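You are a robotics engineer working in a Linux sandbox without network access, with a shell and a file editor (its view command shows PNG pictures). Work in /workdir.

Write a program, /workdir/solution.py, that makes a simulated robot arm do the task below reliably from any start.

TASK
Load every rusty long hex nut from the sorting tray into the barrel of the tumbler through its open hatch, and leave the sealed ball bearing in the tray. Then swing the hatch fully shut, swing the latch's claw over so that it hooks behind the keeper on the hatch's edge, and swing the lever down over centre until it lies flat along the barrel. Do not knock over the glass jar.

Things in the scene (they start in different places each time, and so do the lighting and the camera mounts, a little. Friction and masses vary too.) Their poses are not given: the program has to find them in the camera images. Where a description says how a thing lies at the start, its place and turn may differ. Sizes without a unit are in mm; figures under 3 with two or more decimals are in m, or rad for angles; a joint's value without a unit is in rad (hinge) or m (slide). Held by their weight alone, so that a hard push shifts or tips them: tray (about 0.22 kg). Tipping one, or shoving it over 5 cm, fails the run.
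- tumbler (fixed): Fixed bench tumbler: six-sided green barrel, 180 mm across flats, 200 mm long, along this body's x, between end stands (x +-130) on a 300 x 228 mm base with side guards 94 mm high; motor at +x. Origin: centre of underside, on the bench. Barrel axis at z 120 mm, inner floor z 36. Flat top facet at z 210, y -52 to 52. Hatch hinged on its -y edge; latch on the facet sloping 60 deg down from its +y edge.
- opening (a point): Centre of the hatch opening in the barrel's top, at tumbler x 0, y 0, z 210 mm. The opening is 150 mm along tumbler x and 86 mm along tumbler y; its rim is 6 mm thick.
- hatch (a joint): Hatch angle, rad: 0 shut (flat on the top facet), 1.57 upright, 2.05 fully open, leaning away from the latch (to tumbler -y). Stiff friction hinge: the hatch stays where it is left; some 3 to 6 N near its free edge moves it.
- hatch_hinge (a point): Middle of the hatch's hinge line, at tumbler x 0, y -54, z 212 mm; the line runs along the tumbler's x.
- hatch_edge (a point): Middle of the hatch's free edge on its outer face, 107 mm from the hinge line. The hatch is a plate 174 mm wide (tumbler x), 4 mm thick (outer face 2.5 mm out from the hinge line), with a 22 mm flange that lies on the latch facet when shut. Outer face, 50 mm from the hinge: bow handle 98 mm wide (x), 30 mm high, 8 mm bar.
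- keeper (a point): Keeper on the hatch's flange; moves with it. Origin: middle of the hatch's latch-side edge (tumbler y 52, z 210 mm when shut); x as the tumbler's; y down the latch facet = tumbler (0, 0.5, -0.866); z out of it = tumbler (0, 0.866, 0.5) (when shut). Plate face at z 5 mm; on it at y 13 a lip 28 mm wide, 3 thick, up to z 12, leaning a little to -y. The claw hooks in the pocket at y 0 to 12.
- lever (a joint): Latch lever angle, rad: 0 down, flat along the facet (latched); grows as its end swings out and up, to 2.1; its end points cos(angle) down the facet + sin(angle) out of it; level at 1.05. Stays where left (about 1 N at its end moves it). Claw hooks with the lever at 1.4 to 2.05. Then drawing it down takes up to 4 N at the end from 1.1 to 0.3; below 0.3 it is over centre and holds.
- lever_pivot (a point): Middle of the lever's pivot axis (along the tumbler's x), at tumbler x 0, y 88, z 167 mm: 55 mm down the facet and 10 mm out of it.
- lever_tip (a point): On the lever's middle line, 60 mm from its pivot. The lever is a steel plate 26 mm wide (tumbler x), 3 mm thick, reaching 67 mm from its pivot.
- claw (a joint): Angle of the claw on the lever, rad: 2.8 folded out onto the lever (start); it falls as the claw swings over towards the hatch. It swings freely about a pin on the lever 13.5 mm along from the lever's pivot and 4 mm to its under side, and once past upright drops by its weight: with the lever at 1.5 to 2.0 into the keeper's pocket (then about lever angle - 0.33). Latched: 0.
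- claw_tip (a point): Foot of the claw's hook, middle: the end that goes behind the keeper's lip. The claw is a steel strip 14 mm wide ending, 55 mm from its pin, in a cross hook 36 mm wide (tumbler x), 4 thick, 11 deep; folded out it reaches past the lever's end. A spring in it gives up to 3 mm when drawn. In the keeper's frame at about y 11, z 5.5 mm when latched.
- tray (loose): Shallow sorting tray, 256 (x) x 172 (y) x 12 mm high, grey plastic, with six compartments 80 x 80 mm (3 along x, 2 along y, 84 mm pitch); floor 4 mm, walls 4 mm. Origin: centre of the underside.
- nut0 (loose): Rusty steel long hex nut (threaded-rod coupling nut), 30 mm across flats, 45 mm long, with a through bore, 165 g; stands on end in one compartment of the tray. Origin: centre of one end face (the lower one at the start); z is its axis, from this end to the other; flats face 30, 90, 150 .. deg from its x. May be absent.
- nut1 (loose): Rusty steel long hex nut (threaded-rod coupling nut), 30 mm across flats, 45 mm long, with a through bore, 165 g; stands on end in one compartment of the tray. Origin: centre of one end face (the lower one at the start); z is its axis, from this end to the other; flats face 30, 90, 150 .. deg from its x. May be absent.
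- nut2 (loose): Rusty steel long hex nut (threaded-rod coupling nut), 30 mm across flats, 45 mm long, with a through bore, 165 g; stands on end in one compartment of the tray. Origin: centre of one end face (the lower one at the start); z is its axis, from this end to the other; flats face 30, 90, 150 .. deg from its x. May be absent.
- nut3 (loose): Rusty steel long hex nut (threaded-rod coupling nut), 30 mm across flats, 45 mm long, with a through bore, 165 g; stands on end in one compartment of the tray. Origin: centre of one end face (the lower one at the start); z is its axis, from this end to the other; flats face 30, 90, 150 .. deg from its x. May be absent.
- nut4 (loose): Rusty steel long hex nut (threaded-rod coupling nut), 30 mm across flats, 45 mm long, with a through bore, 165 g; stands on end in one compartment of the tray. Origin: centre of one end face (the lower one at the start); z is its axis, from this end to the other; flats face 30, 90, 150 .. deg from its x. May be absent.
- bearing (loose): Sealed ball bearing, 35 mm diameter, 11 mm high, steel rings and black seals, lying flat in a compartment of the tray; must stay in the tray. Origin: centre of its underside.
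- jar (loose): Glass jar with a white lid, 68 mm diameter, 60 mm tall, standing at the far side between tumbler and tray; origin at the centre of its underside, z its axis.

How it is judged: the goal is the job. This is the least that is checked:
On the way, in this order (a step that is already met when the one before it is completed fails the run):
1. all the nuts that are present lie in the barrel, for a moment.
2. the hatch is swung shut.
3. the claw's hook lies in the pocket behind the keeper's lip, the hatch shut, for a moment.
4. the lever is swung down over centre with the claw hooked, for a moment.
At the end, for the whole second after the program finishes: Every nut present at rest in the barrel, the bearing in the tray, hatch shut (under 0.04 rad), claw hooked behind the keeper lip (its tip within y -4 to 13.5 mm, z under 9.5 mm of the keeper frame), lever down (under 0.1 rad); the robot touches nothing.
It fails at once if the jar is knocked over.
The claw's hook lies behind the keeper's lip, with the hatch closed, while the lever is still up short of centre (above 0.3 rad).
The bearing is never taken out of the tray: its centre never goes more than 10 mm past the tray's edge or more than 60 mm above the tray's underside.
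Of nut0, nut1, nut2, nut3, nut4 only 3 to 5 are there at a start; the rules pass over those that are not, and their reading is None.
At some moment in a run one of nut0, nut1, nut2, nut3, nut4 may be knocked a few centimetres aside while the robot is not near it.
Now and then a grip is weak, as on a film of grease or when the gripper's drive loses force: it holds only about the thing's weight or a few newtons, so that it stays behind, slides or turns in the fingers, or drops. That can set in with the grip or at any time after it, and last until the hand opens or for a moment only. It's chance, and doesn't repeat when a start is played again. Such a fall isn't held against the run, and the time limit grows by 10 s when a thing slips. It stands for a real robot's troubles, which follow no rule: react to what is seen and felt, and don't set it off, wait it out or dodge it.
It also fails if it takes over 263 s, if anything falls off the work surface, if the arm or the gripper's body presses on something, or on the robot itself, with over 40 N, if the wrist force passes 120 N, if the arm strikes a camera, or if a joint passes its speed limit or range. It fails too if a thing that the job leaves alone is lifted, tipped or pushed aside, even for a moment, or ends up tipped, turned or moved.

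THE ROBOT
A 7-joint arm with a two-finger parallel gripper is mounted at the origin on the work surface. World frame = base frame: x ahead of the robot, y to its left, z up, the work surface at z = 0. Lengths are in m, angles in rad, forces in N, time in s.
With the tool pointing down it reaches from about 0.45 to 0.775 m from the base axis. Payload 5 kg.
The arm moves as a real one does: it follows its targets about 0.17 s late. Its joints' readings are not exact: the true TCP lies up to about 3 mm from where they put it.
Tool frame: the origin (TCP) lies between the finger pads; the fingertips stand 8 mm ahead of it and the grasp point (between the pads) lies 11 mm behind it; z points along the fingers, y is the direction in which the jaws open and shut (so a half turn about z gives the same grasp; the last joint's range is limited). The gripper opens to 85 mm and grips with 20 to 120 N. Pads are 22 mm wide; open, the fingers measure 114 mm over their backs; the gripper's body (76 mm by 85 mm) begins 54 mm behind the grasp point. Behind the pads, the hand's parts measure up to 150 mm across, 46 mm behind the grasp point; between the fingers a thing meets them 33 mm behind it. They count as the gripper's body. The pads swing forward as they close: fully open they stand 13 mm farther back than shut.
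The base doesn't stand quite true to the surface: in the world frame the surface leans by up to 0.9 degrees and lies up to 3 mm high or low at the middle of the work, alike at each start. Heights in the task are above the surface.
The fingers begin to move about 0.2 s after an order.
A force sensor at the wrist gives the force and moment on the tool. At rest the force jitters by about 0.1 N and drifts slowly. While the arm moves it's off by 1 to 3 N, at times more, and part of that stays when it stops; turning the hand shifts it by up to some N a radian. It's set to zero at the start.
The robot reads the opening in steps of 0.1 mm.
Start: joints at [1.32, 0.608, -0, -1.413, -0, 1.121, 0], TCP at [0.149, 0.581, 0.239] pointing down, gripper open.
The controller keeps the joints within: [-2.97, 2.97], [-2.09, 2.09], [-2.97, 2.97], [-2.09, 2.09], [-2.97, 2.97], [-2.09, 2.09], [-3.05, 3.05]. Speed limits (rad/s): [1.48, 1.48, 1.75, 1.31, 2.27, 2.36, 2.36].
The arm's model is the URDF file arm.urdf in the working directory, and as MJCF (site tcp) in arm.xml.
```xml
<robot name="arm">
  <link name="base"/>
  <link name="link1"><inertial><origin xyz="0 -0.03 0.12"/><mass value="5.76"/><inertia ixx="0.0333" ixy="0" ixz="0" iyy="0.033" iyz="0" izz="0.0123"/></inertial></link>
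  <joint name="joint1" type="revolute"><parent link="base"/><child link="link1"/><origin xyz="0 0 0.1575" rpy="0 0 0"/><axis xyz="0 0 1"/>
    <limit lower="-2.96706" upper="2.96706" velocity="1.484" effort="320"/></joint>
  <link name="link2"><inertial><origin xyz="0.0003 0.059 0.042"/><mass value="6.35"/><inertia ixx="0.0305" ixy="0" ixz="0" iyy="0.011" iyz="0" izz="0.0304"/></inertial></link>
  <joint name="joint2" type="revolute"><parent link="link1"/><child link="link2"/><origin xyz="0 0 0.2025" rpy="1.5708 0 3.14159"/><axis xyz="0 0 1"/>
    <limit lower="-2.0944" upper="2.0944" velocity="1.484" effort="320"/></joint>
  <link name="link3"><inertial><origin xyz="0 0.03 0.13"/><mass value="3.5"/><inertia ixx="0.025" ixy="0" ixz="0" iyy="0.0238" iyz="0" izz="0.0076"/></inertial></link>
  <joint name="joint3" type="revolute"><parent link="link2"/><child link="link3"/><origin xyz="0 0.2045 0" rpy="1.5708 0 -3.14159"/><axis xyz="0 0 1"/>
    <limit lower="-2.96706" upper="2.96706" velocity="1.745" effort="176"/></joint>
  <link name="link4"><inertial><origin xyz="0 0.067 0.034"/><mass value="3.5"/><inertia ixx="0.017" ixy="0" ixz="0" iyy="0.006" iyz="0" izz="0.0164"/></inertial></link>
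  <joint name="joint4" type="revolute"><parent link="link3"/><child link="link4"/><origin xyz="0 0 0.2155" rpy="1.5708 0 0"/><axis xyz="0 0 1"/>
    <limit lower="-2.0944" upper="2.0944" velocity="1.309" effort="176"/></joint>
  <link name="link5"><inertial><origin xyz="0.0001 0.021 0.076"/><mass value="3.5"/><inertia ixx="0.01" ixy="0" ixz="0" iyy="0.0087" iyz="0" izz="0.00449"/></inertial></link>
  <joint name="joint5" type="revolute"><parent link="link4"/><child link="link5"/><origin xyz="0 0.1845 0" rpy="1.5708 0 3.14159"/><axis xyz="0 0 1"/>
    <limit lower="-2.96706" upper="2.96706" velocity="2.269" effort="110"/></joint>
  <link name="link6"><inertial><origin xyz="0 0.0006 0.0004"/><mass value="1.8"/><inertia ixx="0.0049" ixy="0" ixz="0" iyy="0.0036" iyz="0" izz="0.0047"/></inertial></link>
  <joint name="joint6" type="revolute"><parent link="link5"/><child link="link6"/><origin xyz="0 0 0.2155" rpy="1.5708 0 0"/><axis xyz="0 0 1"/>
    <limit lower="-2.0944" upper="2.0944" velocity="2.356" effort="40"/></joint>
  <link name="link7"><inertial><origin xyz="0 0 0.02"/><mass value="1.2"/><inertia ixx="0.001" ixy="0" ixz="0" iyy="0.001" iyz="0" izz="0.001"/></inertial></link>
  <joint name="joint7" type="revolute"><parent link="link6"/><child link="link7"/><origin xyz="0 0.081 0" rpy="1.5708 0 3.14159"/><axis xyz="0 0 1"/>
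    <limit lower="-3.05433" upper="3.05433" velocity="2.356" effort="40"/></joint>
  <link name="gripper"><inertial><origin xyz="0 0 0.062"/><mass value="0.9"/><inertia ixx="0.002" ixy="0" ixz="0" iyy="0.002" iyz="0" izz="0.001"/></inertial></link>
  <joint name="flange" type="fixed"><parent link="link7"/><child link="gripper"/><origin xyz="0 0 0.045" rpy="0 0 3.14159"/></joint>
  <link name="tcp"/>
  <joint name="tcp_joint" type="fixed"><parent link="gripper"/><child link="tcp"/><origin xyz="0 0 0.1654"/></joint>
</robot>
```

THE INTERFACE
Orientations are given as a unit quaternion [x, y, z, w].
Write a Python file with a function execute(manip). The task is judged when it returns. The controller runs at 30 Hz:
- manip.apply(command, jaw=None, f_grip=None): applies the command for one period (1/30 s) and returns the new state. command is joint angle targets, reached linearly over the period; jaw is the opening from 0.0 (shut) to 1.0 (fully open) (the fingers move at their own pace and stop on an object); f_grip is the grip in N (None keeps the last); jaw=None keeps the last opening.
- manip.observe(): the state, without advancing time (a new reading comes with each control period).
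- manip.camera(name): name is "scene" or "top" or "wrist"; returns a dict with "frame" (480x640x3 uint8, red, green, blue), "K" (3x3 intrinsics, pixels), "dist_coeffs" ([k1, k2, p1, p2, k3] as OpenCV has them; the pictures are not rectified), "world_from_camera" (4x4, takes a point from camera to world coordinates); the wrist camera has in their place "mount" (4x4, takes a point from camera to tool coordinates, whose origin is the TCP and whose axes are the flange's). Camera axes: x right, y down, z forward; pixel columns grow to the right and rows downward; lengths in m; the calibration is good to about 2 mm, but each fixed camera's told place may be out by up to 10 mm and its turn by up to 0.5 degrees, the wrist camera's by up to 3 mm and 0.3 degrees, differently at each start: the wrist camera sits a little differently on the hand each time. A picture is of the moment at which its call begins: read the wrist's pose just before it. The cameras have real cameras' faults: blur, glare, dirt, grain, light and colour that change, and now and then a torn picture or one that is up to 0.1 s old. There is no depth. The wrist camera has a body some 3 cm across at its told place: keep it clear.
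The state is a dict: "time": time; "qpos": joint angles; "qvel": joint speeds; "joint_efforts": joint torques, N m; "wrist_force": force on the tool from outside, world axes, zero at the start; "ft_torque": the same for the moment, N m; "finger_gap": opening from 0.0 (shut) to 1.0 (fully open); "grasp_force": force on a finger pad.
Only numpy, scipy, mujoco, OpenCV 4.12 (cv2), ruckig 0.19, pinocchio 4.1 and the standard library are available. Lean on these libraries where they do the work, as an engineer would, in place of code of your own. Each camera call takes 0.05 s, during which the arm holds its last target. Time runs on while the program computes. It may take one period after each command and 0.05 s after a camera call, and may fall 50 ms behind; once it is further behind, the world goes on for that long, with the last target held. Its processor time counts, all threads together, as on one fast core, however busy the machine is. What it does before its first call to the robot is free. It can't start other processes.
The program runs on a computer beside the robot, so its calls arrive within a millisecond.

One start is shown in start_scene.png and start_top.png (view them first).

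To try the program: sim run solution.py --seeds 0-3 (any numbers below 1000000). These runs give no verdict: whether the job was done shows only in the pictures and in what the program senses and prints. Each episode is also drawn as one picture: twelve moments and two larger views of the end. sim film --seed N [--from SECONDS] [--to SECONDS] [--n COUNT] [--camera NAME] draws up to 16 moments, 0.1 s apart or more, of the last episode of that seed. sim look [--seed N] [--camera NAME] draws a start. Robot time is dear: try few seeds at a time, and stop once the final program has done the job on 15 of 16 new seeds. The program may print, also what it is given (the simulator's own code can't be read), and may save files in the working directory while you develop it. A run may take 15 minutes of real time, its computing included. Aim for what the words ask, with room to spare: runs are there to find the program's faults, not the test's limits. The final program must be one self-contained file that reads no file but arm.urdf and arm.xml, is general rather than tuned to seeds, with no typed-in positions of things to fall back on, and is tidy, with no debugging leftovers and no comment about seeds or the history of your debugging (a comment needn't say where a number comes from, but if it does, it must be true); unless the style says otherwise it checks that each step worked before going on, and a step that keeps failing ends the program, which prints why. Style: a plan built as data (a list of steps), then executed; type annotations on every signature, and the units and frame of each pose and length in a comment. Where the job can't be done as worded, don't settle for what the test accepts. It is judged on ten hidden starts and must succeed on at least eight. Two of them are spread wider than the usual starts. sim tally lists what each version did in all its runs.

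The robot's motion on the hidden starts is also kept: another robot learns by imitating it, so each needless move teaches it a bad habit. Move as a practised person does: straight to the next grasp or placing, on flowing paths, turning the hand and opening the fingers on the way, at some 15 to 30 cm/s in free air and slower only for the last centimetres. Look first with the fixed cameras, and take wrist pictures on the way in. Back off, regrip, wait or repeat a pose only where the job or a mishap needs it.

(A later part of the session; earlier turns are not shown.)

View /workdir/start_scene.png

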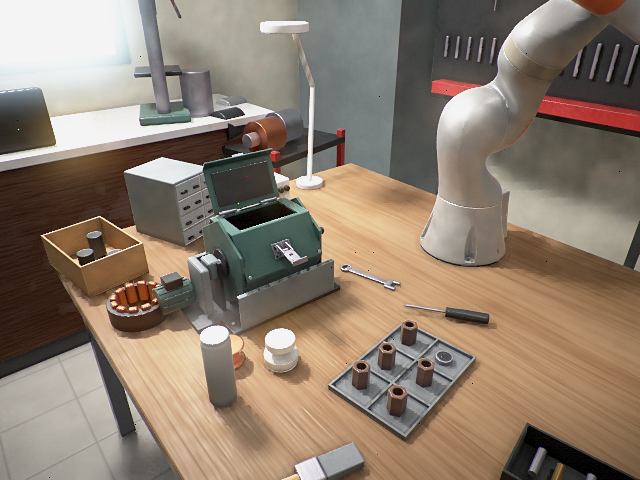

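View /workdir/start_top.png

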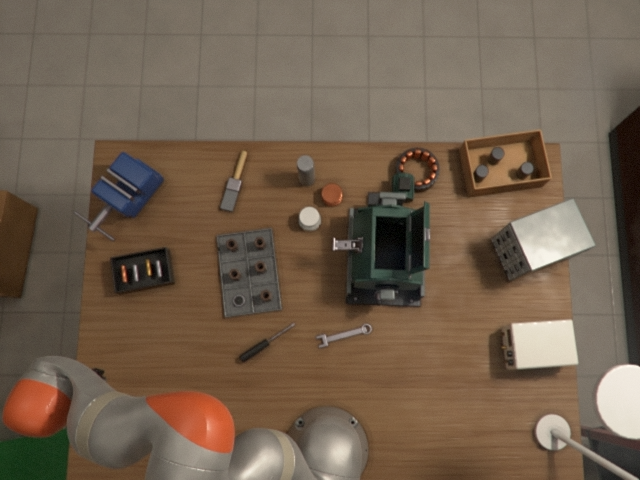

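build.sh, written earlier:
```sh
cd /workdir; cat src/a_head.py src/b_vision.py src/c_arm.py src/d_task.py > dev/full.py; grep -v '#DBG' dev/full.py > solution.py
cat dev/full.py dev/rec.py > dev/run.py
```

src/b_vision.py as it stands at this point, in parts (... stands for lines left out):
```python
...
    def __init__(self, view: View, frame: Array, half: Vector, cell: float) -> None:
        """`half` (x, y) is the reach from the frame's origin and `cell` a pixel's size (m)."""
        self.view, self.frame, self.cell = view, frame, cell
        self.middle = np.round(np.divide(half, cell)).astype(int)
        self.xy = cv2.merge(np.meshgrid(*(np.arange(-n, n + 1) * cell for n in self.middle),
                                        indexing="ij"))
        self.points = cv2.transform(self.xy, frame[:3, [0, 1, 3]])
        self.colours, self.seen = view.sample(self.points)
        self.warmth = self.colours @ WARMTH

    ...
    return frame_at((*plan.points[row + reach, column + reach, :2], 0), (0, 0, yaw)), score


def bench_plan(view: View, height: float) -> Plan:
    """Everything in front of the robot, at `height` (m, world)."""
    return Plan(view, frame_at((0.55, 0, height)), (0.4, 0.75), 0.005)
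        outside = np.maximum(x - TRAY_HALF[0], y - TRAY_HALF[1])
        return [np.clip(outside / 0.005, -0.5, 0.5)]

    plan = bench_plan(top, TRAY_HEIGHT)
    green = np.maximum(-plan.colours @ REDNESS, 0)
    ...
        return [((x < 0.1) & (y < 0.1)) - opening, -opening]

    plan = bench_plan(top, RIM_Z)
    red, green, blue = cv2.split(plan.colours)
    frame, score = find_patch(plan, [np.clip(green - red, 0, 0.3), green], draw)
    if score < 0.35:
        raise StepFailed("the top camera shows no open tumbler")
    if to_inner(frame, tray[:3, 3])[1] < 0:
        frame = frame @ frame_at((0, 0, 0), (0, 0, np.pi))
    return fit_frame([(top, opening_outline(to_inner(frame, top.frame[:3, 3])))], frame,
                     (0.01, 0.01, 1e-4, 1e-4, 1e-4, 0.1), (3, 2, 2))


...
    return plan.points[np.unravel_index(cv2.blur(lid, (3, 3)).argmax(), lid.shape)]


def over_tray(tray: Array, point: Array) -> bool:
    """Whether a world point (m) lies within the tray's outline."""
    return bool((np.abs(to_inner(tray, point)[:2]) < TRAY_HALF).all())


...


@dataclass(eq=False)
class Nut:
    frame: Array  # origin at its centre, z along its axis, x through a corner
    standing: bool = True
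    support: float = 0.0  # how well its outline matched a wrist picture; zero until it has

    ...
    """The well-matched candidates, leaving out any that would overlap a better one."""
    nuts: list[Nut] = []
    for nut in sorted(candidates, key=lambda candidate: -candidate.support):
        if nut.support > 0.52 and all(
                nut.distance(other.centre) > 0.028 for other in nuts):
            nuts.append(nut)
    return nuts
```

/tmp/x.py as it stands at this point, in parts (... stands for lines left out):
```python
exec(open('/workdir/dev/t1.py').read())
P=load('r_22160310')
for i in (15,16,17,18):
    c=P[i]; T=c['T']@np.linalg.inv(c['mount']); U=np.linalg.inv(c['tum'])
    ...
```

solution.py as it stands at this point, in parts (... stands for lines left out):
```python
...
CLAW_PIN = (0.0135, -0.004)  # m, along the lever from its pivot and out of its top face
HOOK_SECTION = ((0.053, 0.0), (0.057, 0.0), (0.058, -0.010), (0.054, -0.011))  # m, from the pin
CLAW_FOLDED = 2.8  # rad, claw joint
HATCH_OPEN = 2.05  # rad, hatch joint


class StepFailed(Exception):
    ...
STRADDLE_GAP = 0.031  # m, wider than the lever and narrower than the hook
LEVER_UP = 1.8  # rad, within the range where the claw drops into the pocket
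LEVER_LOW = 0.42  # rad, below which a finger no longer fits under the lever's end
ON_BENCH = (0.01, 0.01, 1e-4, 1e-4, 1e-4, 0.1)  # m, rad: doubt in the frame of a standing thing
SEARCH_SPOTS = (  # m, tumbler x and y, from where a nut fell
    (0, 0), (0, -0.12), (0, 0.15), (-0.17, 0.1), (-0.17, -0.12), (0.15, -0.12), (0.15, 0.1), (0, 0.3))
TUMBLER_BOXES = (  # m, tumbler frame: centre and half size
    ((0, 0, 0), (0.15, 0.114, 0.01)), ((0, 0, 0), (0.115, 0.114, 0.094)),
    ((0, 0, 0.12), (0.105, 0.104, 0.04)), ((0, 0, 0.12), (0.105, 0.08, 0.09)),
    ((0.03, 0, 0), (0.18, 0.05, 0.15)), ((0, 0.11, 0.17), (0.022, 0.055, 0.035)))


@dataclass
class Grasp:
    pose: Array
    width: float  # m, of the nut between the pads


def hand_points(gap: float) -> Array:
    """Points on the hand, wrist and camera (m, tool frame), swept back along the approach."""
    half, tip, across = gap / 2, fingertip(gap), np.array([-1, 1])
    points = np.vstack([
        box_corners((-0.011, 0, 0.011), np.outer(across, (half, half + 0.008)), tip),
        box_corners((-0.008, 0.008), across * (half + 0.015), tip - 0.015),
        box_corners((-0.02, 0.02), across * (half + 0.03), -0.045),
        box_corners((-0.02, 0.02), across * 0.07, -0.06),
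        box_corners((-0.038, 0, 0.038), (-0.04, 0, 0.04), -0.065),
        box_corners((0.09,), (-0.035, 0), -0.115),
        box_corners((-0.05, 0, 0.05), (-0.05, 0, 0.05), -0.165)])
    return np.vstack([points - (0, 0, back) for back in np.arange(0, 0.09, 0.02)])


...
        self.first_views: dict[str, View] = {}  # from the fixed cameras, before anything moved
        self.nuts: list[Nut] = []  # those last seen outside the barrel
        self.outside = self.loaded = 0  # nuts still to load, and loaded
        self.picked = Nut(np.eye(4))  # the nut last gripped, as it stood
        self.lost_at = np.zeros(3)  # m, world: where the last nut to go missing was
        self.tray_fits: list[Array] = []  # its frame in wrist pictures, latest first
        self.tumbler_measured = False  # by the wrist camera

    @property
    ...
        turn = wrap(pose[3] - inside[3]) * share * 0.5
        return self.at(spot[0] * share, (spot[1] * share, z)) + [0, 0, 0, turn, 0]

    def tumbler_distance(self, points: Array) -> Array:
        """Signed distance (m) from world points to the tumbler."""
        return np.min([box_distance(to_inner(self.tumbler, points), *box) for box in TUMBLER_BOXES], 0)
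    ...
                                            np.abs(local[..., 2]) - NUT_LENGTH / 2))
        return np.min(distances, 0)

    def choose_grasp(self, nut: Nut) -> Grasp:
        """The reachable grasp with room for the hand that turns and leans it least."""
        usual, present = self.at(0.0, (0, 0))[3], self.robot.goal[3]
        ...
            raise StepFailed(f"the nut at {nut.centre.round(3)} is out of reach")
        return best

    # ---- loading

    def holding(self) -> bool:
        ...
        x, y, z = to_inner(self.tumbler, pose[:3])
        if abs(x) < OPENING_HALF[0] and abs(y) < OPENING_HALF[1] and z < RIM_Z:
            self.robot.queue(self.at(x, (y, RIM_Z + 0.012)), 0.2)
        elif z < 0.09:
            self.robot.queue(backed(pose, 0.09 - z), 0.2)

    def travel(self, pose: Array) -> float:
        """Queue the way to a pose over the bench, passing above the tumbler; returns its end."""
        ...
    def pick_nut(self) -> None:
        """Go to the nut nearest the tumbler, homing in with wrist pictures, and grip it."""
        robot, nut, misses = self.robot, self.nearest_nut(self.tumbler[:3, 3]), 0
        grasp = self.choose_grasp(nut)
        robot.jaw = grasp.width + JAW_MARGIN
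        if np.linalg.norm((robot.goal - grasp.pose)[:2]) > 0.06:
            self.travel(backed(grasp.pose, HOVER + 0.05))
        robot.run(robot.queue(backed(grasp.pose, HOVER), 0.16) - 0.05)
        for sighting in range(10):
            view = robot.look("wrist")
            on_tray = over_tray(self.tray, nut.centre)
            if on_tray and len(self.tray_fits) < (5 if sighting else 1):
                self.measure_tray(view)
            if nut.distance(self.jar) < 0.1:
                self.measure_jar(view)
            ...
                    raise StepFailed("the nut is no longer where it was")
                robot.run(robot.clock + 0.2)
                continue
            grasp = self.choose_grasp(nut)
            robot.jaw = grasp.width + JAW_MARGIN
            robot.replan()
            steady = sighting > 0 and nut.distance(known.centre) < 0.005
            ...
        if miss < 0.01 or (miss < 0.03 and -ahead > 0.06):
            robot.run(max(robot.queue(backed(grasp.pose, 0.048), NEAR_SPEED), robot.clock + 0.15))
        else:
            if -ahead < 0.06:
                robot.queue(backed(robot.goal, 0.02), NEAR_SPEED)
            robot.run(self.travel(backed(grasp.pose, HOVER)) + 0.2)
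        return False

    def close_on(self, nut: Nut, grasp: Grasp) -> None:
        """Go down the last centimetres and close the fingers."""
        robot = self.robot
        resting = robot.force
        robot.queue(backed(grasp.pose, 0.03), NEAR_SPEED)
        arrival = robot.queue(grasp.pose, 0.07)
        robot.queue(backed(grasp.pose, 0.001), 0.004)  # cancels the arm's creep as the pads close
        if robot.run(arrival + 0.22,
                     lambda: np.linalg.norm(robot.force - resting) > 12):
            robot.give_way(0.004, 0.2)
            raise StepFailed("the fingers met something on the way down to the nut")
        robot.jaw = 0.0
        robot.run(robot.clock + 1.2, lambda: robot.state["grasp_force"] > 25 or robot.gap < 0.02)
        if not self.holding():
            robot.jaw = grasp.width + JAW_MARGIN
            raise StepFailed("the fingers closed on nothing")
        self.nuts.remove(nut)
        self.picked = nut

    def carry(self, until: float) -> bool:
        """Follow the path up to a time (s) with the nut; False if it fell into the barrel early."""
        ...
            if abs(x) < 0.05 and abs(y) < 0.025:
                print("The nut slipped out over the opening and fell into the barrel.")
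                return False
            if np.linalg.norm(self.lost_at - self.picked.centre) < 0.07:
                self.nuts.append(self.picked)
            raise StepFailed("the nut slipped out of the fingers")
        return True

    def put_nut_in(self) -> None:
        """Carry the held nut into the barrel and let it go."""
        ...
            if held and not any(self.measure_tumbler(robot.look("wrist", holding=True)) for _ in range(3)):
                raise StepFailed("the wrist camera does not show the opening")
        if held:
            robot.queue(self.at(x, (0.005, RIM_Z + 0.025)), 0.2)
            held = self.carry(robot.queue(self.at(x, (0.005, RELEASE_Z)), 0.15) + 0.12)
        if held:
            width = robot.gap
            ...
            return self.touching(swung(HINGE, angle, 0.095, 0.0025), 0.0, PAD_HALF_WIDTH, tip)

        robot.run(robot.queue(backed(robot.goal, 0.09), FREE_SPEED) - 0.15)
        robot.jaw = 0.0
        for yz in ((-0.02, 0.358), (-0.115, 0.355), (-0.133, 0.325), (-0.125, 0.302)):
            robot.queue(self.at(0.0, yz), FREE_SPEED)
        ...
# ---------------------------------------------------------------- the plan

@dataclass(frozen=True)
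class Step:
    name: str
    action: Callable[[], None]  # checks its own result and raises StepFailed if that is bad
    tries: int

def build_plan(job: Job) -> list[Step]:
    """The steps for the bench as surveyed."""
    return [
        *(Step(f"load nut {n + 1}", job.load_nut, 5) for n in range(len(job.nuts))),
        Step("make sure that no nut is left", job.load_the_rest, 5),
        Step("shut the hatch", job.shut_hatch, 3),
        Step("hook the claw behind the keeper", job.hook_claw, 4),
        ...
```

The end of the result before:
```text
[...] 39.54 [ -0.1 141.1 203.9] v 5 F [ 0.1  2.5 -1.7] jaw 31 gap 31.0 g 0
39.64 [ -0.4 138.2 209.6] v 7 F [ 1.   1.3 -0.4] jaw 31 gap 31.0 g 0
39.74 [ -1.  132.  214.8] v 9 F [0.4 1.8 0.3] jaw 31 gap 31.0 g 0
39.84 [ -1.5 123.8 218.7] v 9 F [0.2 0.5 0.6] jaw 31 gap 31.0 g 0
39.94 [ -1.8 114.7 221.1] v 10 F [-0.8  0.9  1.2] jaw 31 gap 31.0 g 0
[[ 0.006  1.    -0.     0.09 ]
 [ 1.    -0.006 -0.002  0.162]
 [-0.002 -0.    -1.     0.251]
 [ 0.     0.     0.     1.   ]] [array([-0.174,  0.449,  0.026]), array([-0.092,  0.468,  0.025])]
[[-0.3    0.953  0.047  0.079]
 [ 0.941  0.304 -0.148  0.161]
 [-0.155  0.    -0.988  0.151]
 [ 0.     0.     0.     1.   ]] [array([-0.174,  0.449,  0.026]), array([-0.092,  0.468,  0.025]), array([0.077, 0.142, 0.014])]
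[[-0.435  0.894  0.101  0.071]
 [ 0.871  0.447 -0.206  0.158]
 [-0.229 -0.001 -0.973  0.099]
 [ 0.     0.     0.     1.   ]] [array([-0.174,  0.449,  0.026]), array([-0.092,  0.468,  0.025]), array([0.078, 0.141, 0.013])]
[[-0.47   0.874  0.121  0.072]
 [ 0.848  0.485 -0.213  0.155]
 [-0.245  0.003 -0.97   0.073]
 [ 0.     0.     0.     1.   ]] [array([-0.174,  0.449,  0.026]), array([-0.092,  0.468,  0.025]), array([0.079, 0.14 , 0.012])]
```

```bash
cd /workdir && cat dev/ed.py && python - <<'E'
import sys; sys.path.insert(0,'dev')
from ed import *
between('d_task','    def choose_grasp(','    # ---- loading','''    def rated_grasps(self, nut: Nut) -> list[tuple[float, Grasp]]:
        """Ways to grip a nut, each with its effort: a sum of how far the hand turns and leans."""
        usual, present = self.at(0.0, (0, 0))[3], self.robot.goal[3]
        if nut.standing:  # options: heading, width (m), shift along the tool's x (m), extra effort
            flats = yaw_of(nut.frame) if nut.support else usual
            options = [(flats + k * np.pi / 3, NUT_FLATS, 0.0, 0.0) for k in range(6)]
        else:  # by its ends, or by its sides; closing fingers turn it straight if a little askew
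            axis = np.arctan2(nut.frame[1, 2], nut.frame[0, 2])
            options = [(axis + side * np.pi / 2, NUT_LENGTH, 0.0, 0.5) for side in (-1, 1)]
            options += [(axis + flip + skew, 2 * NUT_RADIUS + 0.015 * abs(skew), shift,
                         3 * abs(skew) + 50 * abs(shift))
                        for flip in (0, np.pi) for skew in (0, -0.4, 0.4)
                        for shift in (0, -0.013, 0.013)]
        rated = []
        for heading, width, shift, extra in options:
            turn = abs(wrap(heading - usual))
            for lean in (0.0, -0.25, 0.25, -0.5, 0.5) if turn < 2.0 else ():
                lift = 0.002 if nut.standing else 0.008 * abs(lean) - 0.001
                offset = (shift * np.cos(heading), shift * np.sin(heading), lift)
                rated.append((extra + turn + 0.3 * abs(wrap(heading - present)) + 3 * abs(lean),
                              Grasp(np.r_[nut.centre + offset, heading, lean], width, shift)))
        return rated

    def choose_grasp(self, nut: Nut, begun: Grasp | None = None) -> Grasp:
        """The easiest reachable grasp with room for the hand, favouring one already `begun`."""
        rated = [(effort - 1.5 * (begun is not None and grasp.resembles(begun))
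                  + 3 * sum(map(grasp.resembles, self.fruitless)), grasp)
                 for effort, grasp in self.rated_grasps(nut)]
        best, least = None, np.inf
        for effort, grasp in sorted(rated, key=lambda pair: pair[0]):
            if effort >= least:
                break
            hand = to_outer(tool_frame(grasp.pose), hand_points(grasp.width + JAW_MARGIN))
            room = self.clearance(hand, nut).min()
            cost = effort + 600 * max(0.005 - room, 0) + 3 * (room < 0)
            if cost < least and all(self.robot.solve(pose) is not None
                                    for pose in (grasp.pose, self.clear_of(grasp.pose, 0.15))):
                best, least = grasp, cost
        if best is None:
            raise StepFailed(f"the nut at {nut.centre.round(3)} is out of reach")
        return best

''')
rep('d_task','''class Grasp:
    pose: Array
    width: float  # m, of the nut between the pads
''','''class Grasp:
    """Where and how wide to grip a nut."""
    pose: Array
    width: float  # m, of the nut between the pads
    shift: float  # m, of the TCP from the nut's centre, along the tool's x

    def resembles(self, other: Grasp) -> bool:
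        """Whether the two are the same way of gripping, but for errors of sight."""
        return (self.shift == other.shift and self.pose[4] == other.pose[4]
                and abs(wrap(self.pose[3] - other.pose[3])) < 0.2)
''')
rep('d_task','np.arange(0, 0.09, 0.02)','np.arange(0, 0.17, 0.02)')
rep('d_task','box_corners((-0.011, 0, 0.011), np.outer(across, (half, half + 0.008)), tip),','box_corners(np.linspace(-0.011, 0.011, 5), np.outer(across, (half, half + 0.008)), tip),')
rep('d_task','((0, 0.11, 0.17), (0.022, 0.055, 0.035)))','((0, 0.11, 0.16), (0.022, 0.052, 0.045)))')
rep('d_task','''        self.picked = Nut(np.eye(4))  # the nut last gripped, as it stood
''','''        self.picked = Nut(np.eye(4))  # the nut last gripped, as it stood
        self.off_centre = 0.0  # m, tool x: how far from its centre that nut was gripped
        self.fruitless: list[Grasp] = []  # those tried since the last one that held
''')
rep('d_task','''    def tumbler_distance(''','''    def clear_of(self, pose: Array, height: float) -> Array:
        """A pose drawn back along the tool to about `height` (m), or to above the latch near that."""
        _, y, z = to_inner(self.tumbler, pose[:3])
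        return backed(pose, max((height if y > 0.235 else 0.22) - z, 0.0))

    def tumbler_distance(''')
rep('d_task','''        elif z < 0.09:
            self.robot.queue(backed(pose, 0.09 - z), 0.2)
''','''        elif z < 0.2:
            self.robot.queue(self.clear_of(pose, 0.09), 0.2)
''')
rep('d_task','''        if np.linalg.norm((robot.goal - grasp.pose)[:2]) > 0.06:
            self.travel(backed(grasp.pose, HOVER + 0.05))
''','''        if self.fruitless or np.linalg.norm(to_inner(tool_frame(grasp.pose), robot.goal[:3])[:2]) > 0.02:
            self.travel(self.clear_of(grasp.pose, 0.15))
''')
rep('d_task','''            on_tray = over_tray(self.tray, nut.centre)
            if on_tray and len(self.tray_fits) < (5 if sighting else 1):
''','''            on_tray = over_tray(self.tray, nut.centre)
            if over_tray(self.tray, nut.centre, 0.05) and len(self.tray_fits) < (5 if sighting else 1):
''')
rep('d_task','''            grasp = self.choose_grasp(nut)
            robot.jaw = grasp.width + JAW_MARGIN
            robot.replan()''','''            grasp = self.choose_grasp(nut, grasp if known.support else None)
            robot.jaw = grasp.width + JAW_MARGIN
            robot.replan()''')
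rep('d_task','''            if -ahead < 0.06:
                robot.queue(backed(robot.goal, 0.02), NEAR_SPEED)
            robot.run(self.travel(backed(grasp.pose, HOVER)) + 0.2)
''','''            self.travel(self.clear_of(grasp.pose, 0.10))
            robot.run(robot.queue(backed(grasp.pose, HOVER), 0.16) + 0.2)
''')
rep('d_task','''        resting = robot.force
''','''        resting = robot.force
        self.fruitless.append(grasp)
''')
rep('d_task','''        if robot.run(arrival + 0.22,
                     lambda: np.linalg.norm(robot.force - resting) > 12):''','''        if robot.run(arrival + 0.22, lambda: np.linalg.norm(robot.force - resting) > 12):''')
rep('d_task','''        robot.jaw = 0.0
        robot.run(robot.clock + 1.2,''','''        robot.jaw, self.off_centre = 0.0, grasp.shift
        robot.run(robot.clock + 1.2,''')
rep('d_task','''        self.picked = nut
''','''        self.picked, self.fruitless = nut, []
''')
rep('d_task','''            if np.linalg.norm(self.lost_at - self.picked.centre) < 0.07:
                self.nuts.append(self.picked)
''','''            if np.linalg.norm(self.lost_at - self.picked.centre) < 0.07:
                self.nuts.append(self.picked)
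            else:
                self.tray_fits.clear()  # the fall may shift the tray
''')
rep('d_task','''            robot.queue(self.at(x, (0.005, RIM_Z + 0.025)), 0.2)
            held = self.carry(robot.queue(self.at(x, (0.005, RELEASE_Z)), 0.15) + 0.12)''','''            y = 0.005 + 0.8 * self.off_centre
            robot.queue(self.at(x, (y, RIM_Z + 0.025)), 0.2)
            held = self.carry(robot.queue(self.at(x, (y, RELEASE_Z)), 0.15) + 0.12)''')
rep('d_task','job.load_nut, 5)','job.load_nut, 8)')
rep('d_task','job.load_the_rest, 5)','job.load_the_rest, 8)')
rep('b_vision','''def over_tray(tray: Array, point: Array) -> bool:
    """Whether a world point (m) lies within the tray's outline."""
    return bool((np.abs(to_inner(tray, point)[:2]) < TRAY_HALF).all())''','''def over_tray(tray: Array, point: Array, margin: float = 0.0) -> bool:
    """Whether a world point (m) lies within the tray's outline, widened by `margin` (m)."""
    return bool((np.abs(to_inner(tray, point)[:2]) - margin < TRAY_HALF).all())''')
# tidy
rep('a_head','HATCH_OPEN = 2.05  # rad, hatch joint\n','''
ON_BENCH = (0.01, 0.01, 1e-4, 1e-4, 1e-4, 0.1)  # m, rad, world: doubt in a standing thing's frame
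''')
rep('d_task','ON_BENCH = (0.01, 0.01, 1e-4, 1e-4, 1e-4, 0.1)  # m, rad: doubt in the frame of a standing thing\n','')
rep('b_vision','''    return fit_frame([(top, opening_outline(to_inner(frame, top.frame[:3, 3])))], frame,
                     (0.01, 0.01, 1e-4, 1e-4, 1e-4, 0.1), (3, 2, 2))''','''    outline = opening_outline(to_inner(frame, top.frame[:3, 3]))
    return fit_frame([(top, outline)], frame, ON_BENCH, (3, 2, 2))''')
rep('b_vision','''        self.middle = np.round(np.divide(half, cell)).astype(int)
        self.xy = cv2.merge(np.meshgrid(*(np.arange(-n, n + 1) * cell for n in self.middle),
                                        indexing="ij"))
        self.points = cv2.transform(self.xy, frame[:3, [0, 1, 3]])
''','''        axes = [np.arange(-n, n + 1) * cell for n in np.round(np.divide(half, cell)).astype(int)]
        self.xy = cv2.merge(np.meshgrid(*axes, indexing="ij"))  # m, in the frame
        self.points = cv2.transform(self.xy, frame[:3, [0, 1, 3]])  # m, world
''')
rep('b_vision','''        if nut.support > 0.52 and all(
                nut.distance(other.centre) > 0.028 for other in nuts):''','''        if nut.support > 0.52 and all(nut.distance(other.centre) > 0.028 for other in nuts):''')
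rep('b_vision','''class Nut:
    frame: Array  # origin''','''class Nut:
    """A nut outside the barrel."""
    frame: Array  # origin''')
rep('b_vision','''    red, green, blue = cv2.split(plan.colours)''','''    red, green, _ = cv2.split(plan.colours)''')
rep('d_task','''class Step:
    name''','''class Step:
    """One entry of the plan."""
    name''')
import re
s=open('src/b_vision.py').read()
s=re.sub(r'\bPlan\b','Chart',s); s=re.sub(r'\bplan\b','chart',s); s=s.replace('bench_plan','bench_chart')
open('src/b_vision.py','w').write(s)
E
sh dev/build.sh; cat > /tmp/x.py <<'E'
exec(open('/workdir/dev/t1.py').read())
class M:
    def __init__(s,st): s.st=st
    def observe(s): return s.st
for r,i in (('r_22160310',17),('r_22170556',9),('r_22189723',6)):
    P=load(r); c=P[i]; j=Job(Robot(M(c['st']))); j.tumbler=c['tum']; j.tray=c['tray']
    j.nuts=[Nut(f,s,.8) for f,s in c['nuts']]
    j.jar=find_jar(V([p for p in P if p['name']=='top'][0]),j.tumbler,j.tray); j.measure_jar(V(c))
    nut=j.nearest_nut(j.robot.goal[:3])
    for k in range(3):
        t=time.process_time(); g=j.choose_grasp(nut); t=time.process_time()-t
        hand = to_outer(tool_frame(g.pose), hand_points(g.width + JAW_MARGIN)); d=j.clearance(hand,nut)
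        print(r,g,wrap(g.pose[3]-j.at(0,(0,0))[3]),d.min(),to_inner(j.tumbler,hand[d.argmin()]),to_inner(j.tumbler,j.jar),t); j.fruitless.append(g)
E
python /tmp/x.py
```

```text
def rep(f,*pairs):
    p=f'/workdir/src/{f}.py'; s=open(p).read()
    for a,b in zip(pairs[::2],pairs[1::2]):
        assert s.count(a)==1,(s.count(a),a); s=s.replace(a,b)
    open(p,'w').write(s)
def between(f,a,b,new):
    p=f'/workdir/src/{f}.py'; s=open(p).read(); i=s.index(a); j=s.index(b,i) if b else len(s)
    open(p,'w').write(s[:i]+new+s[j:])
jar [ 3.216 -3.906 -0.744] 0.9426769614219666
r_22160310 Grasp(pose=array([ 0.665, -0.066,  0.014,  1.545,  0.5  ]), width=np.float64(0.040641016151377544), shift=-0.013) 0.11239927085479273 -0.0031300789997413675 [0.017 0.154 0.118] [0.036 0.223 0.059] 0.1344826160000001
r_22160310 Grasp(pose=array([ 0.665, -0.04 ,  0.012,  1.545,  0.25 ]), width=np.float64(0.040641016151377544), shift=0.013) 0.11239927085479273 -0.005575371291942292 [0.006 0.156 0.136] [0.036 0.223 0.059] 0.13875635300000022
r_22160310 Grasp(pose=array([ 0.665, -0.053,  0.014,  1.545,  0.5  ]), width=np.float64(0.040641016151377544), shift=0) 0.11239927085479273 -0.006815423769666988 [0.031 0.201 0.055] [0.036 0.223 0.059] 0.14203778499999986
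jar [-0.946  1.13  -0.003] 0.0
r_22170556 Grasp(pose=array([0.541, 0.015, 0.014, 1.17 , 0.25 ]), width=np.float64(0.040641016151377544), shift=-0.013) -0.2735689732155766 0.0075423270319856335 [0.026 0.22  0.067] [0.06  0.191 0.06 ] 0.07325369299999984
r_22170556 Grasp(pose=array([0.541, 0.015, 0.016, 1.17 , 0.5  ]), width=np.float64(0.040641016151377544), shift=-0.013) -0.2735689732155766 0.012777940460400872 [-0.084  0.224  0.009] [0.06  0.191 0.06 ] 0.10321643999999974
r_22170556 Grasp(pose=array([0.537, 0.018, 0.014, 0.77 , 0.25 ]), width=np.float64(0.034641016151377546), shift=-0.013) -0.6735689732155765 0.001361339460974026 [-0.076  0.237  0.008] [0.06  0.191 0.06 ] 0.12477460699999998
jar [-14.156  -3.375   0.098] 0.612909197807312
r_22189723 Grasp(pose=array([0.573, 0.113, 0.027, 1.219, 0.   ]), width=0.03, shift=0.0) -0.35492684445269695 0.011433974746985133 [0.077 0.272 0.024] [0.157 0.217 0.06 ] 0.006125547999999981
r_22189723 Grasp(pose=array([0.573, 0.113, 0.027, 2.266, 0.   ]), width=0.03, shift=0.0) 0.6922707067439005 0.011440536395875462 [0.075 0.285 0.024] [0.157 0.217 0.06 ] 0.004187867000000178
r_22189723 Grasp(pose=array([ 0.573,  0.113,  0.027,  1.219, -0.25 ]), width=0.03, shift=0.0) -0.35492684445269695 0.009053569268098211 [0.01  0.275 0.022] [0.157 0.217 0.06 ] 0.0059109999999997775
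```

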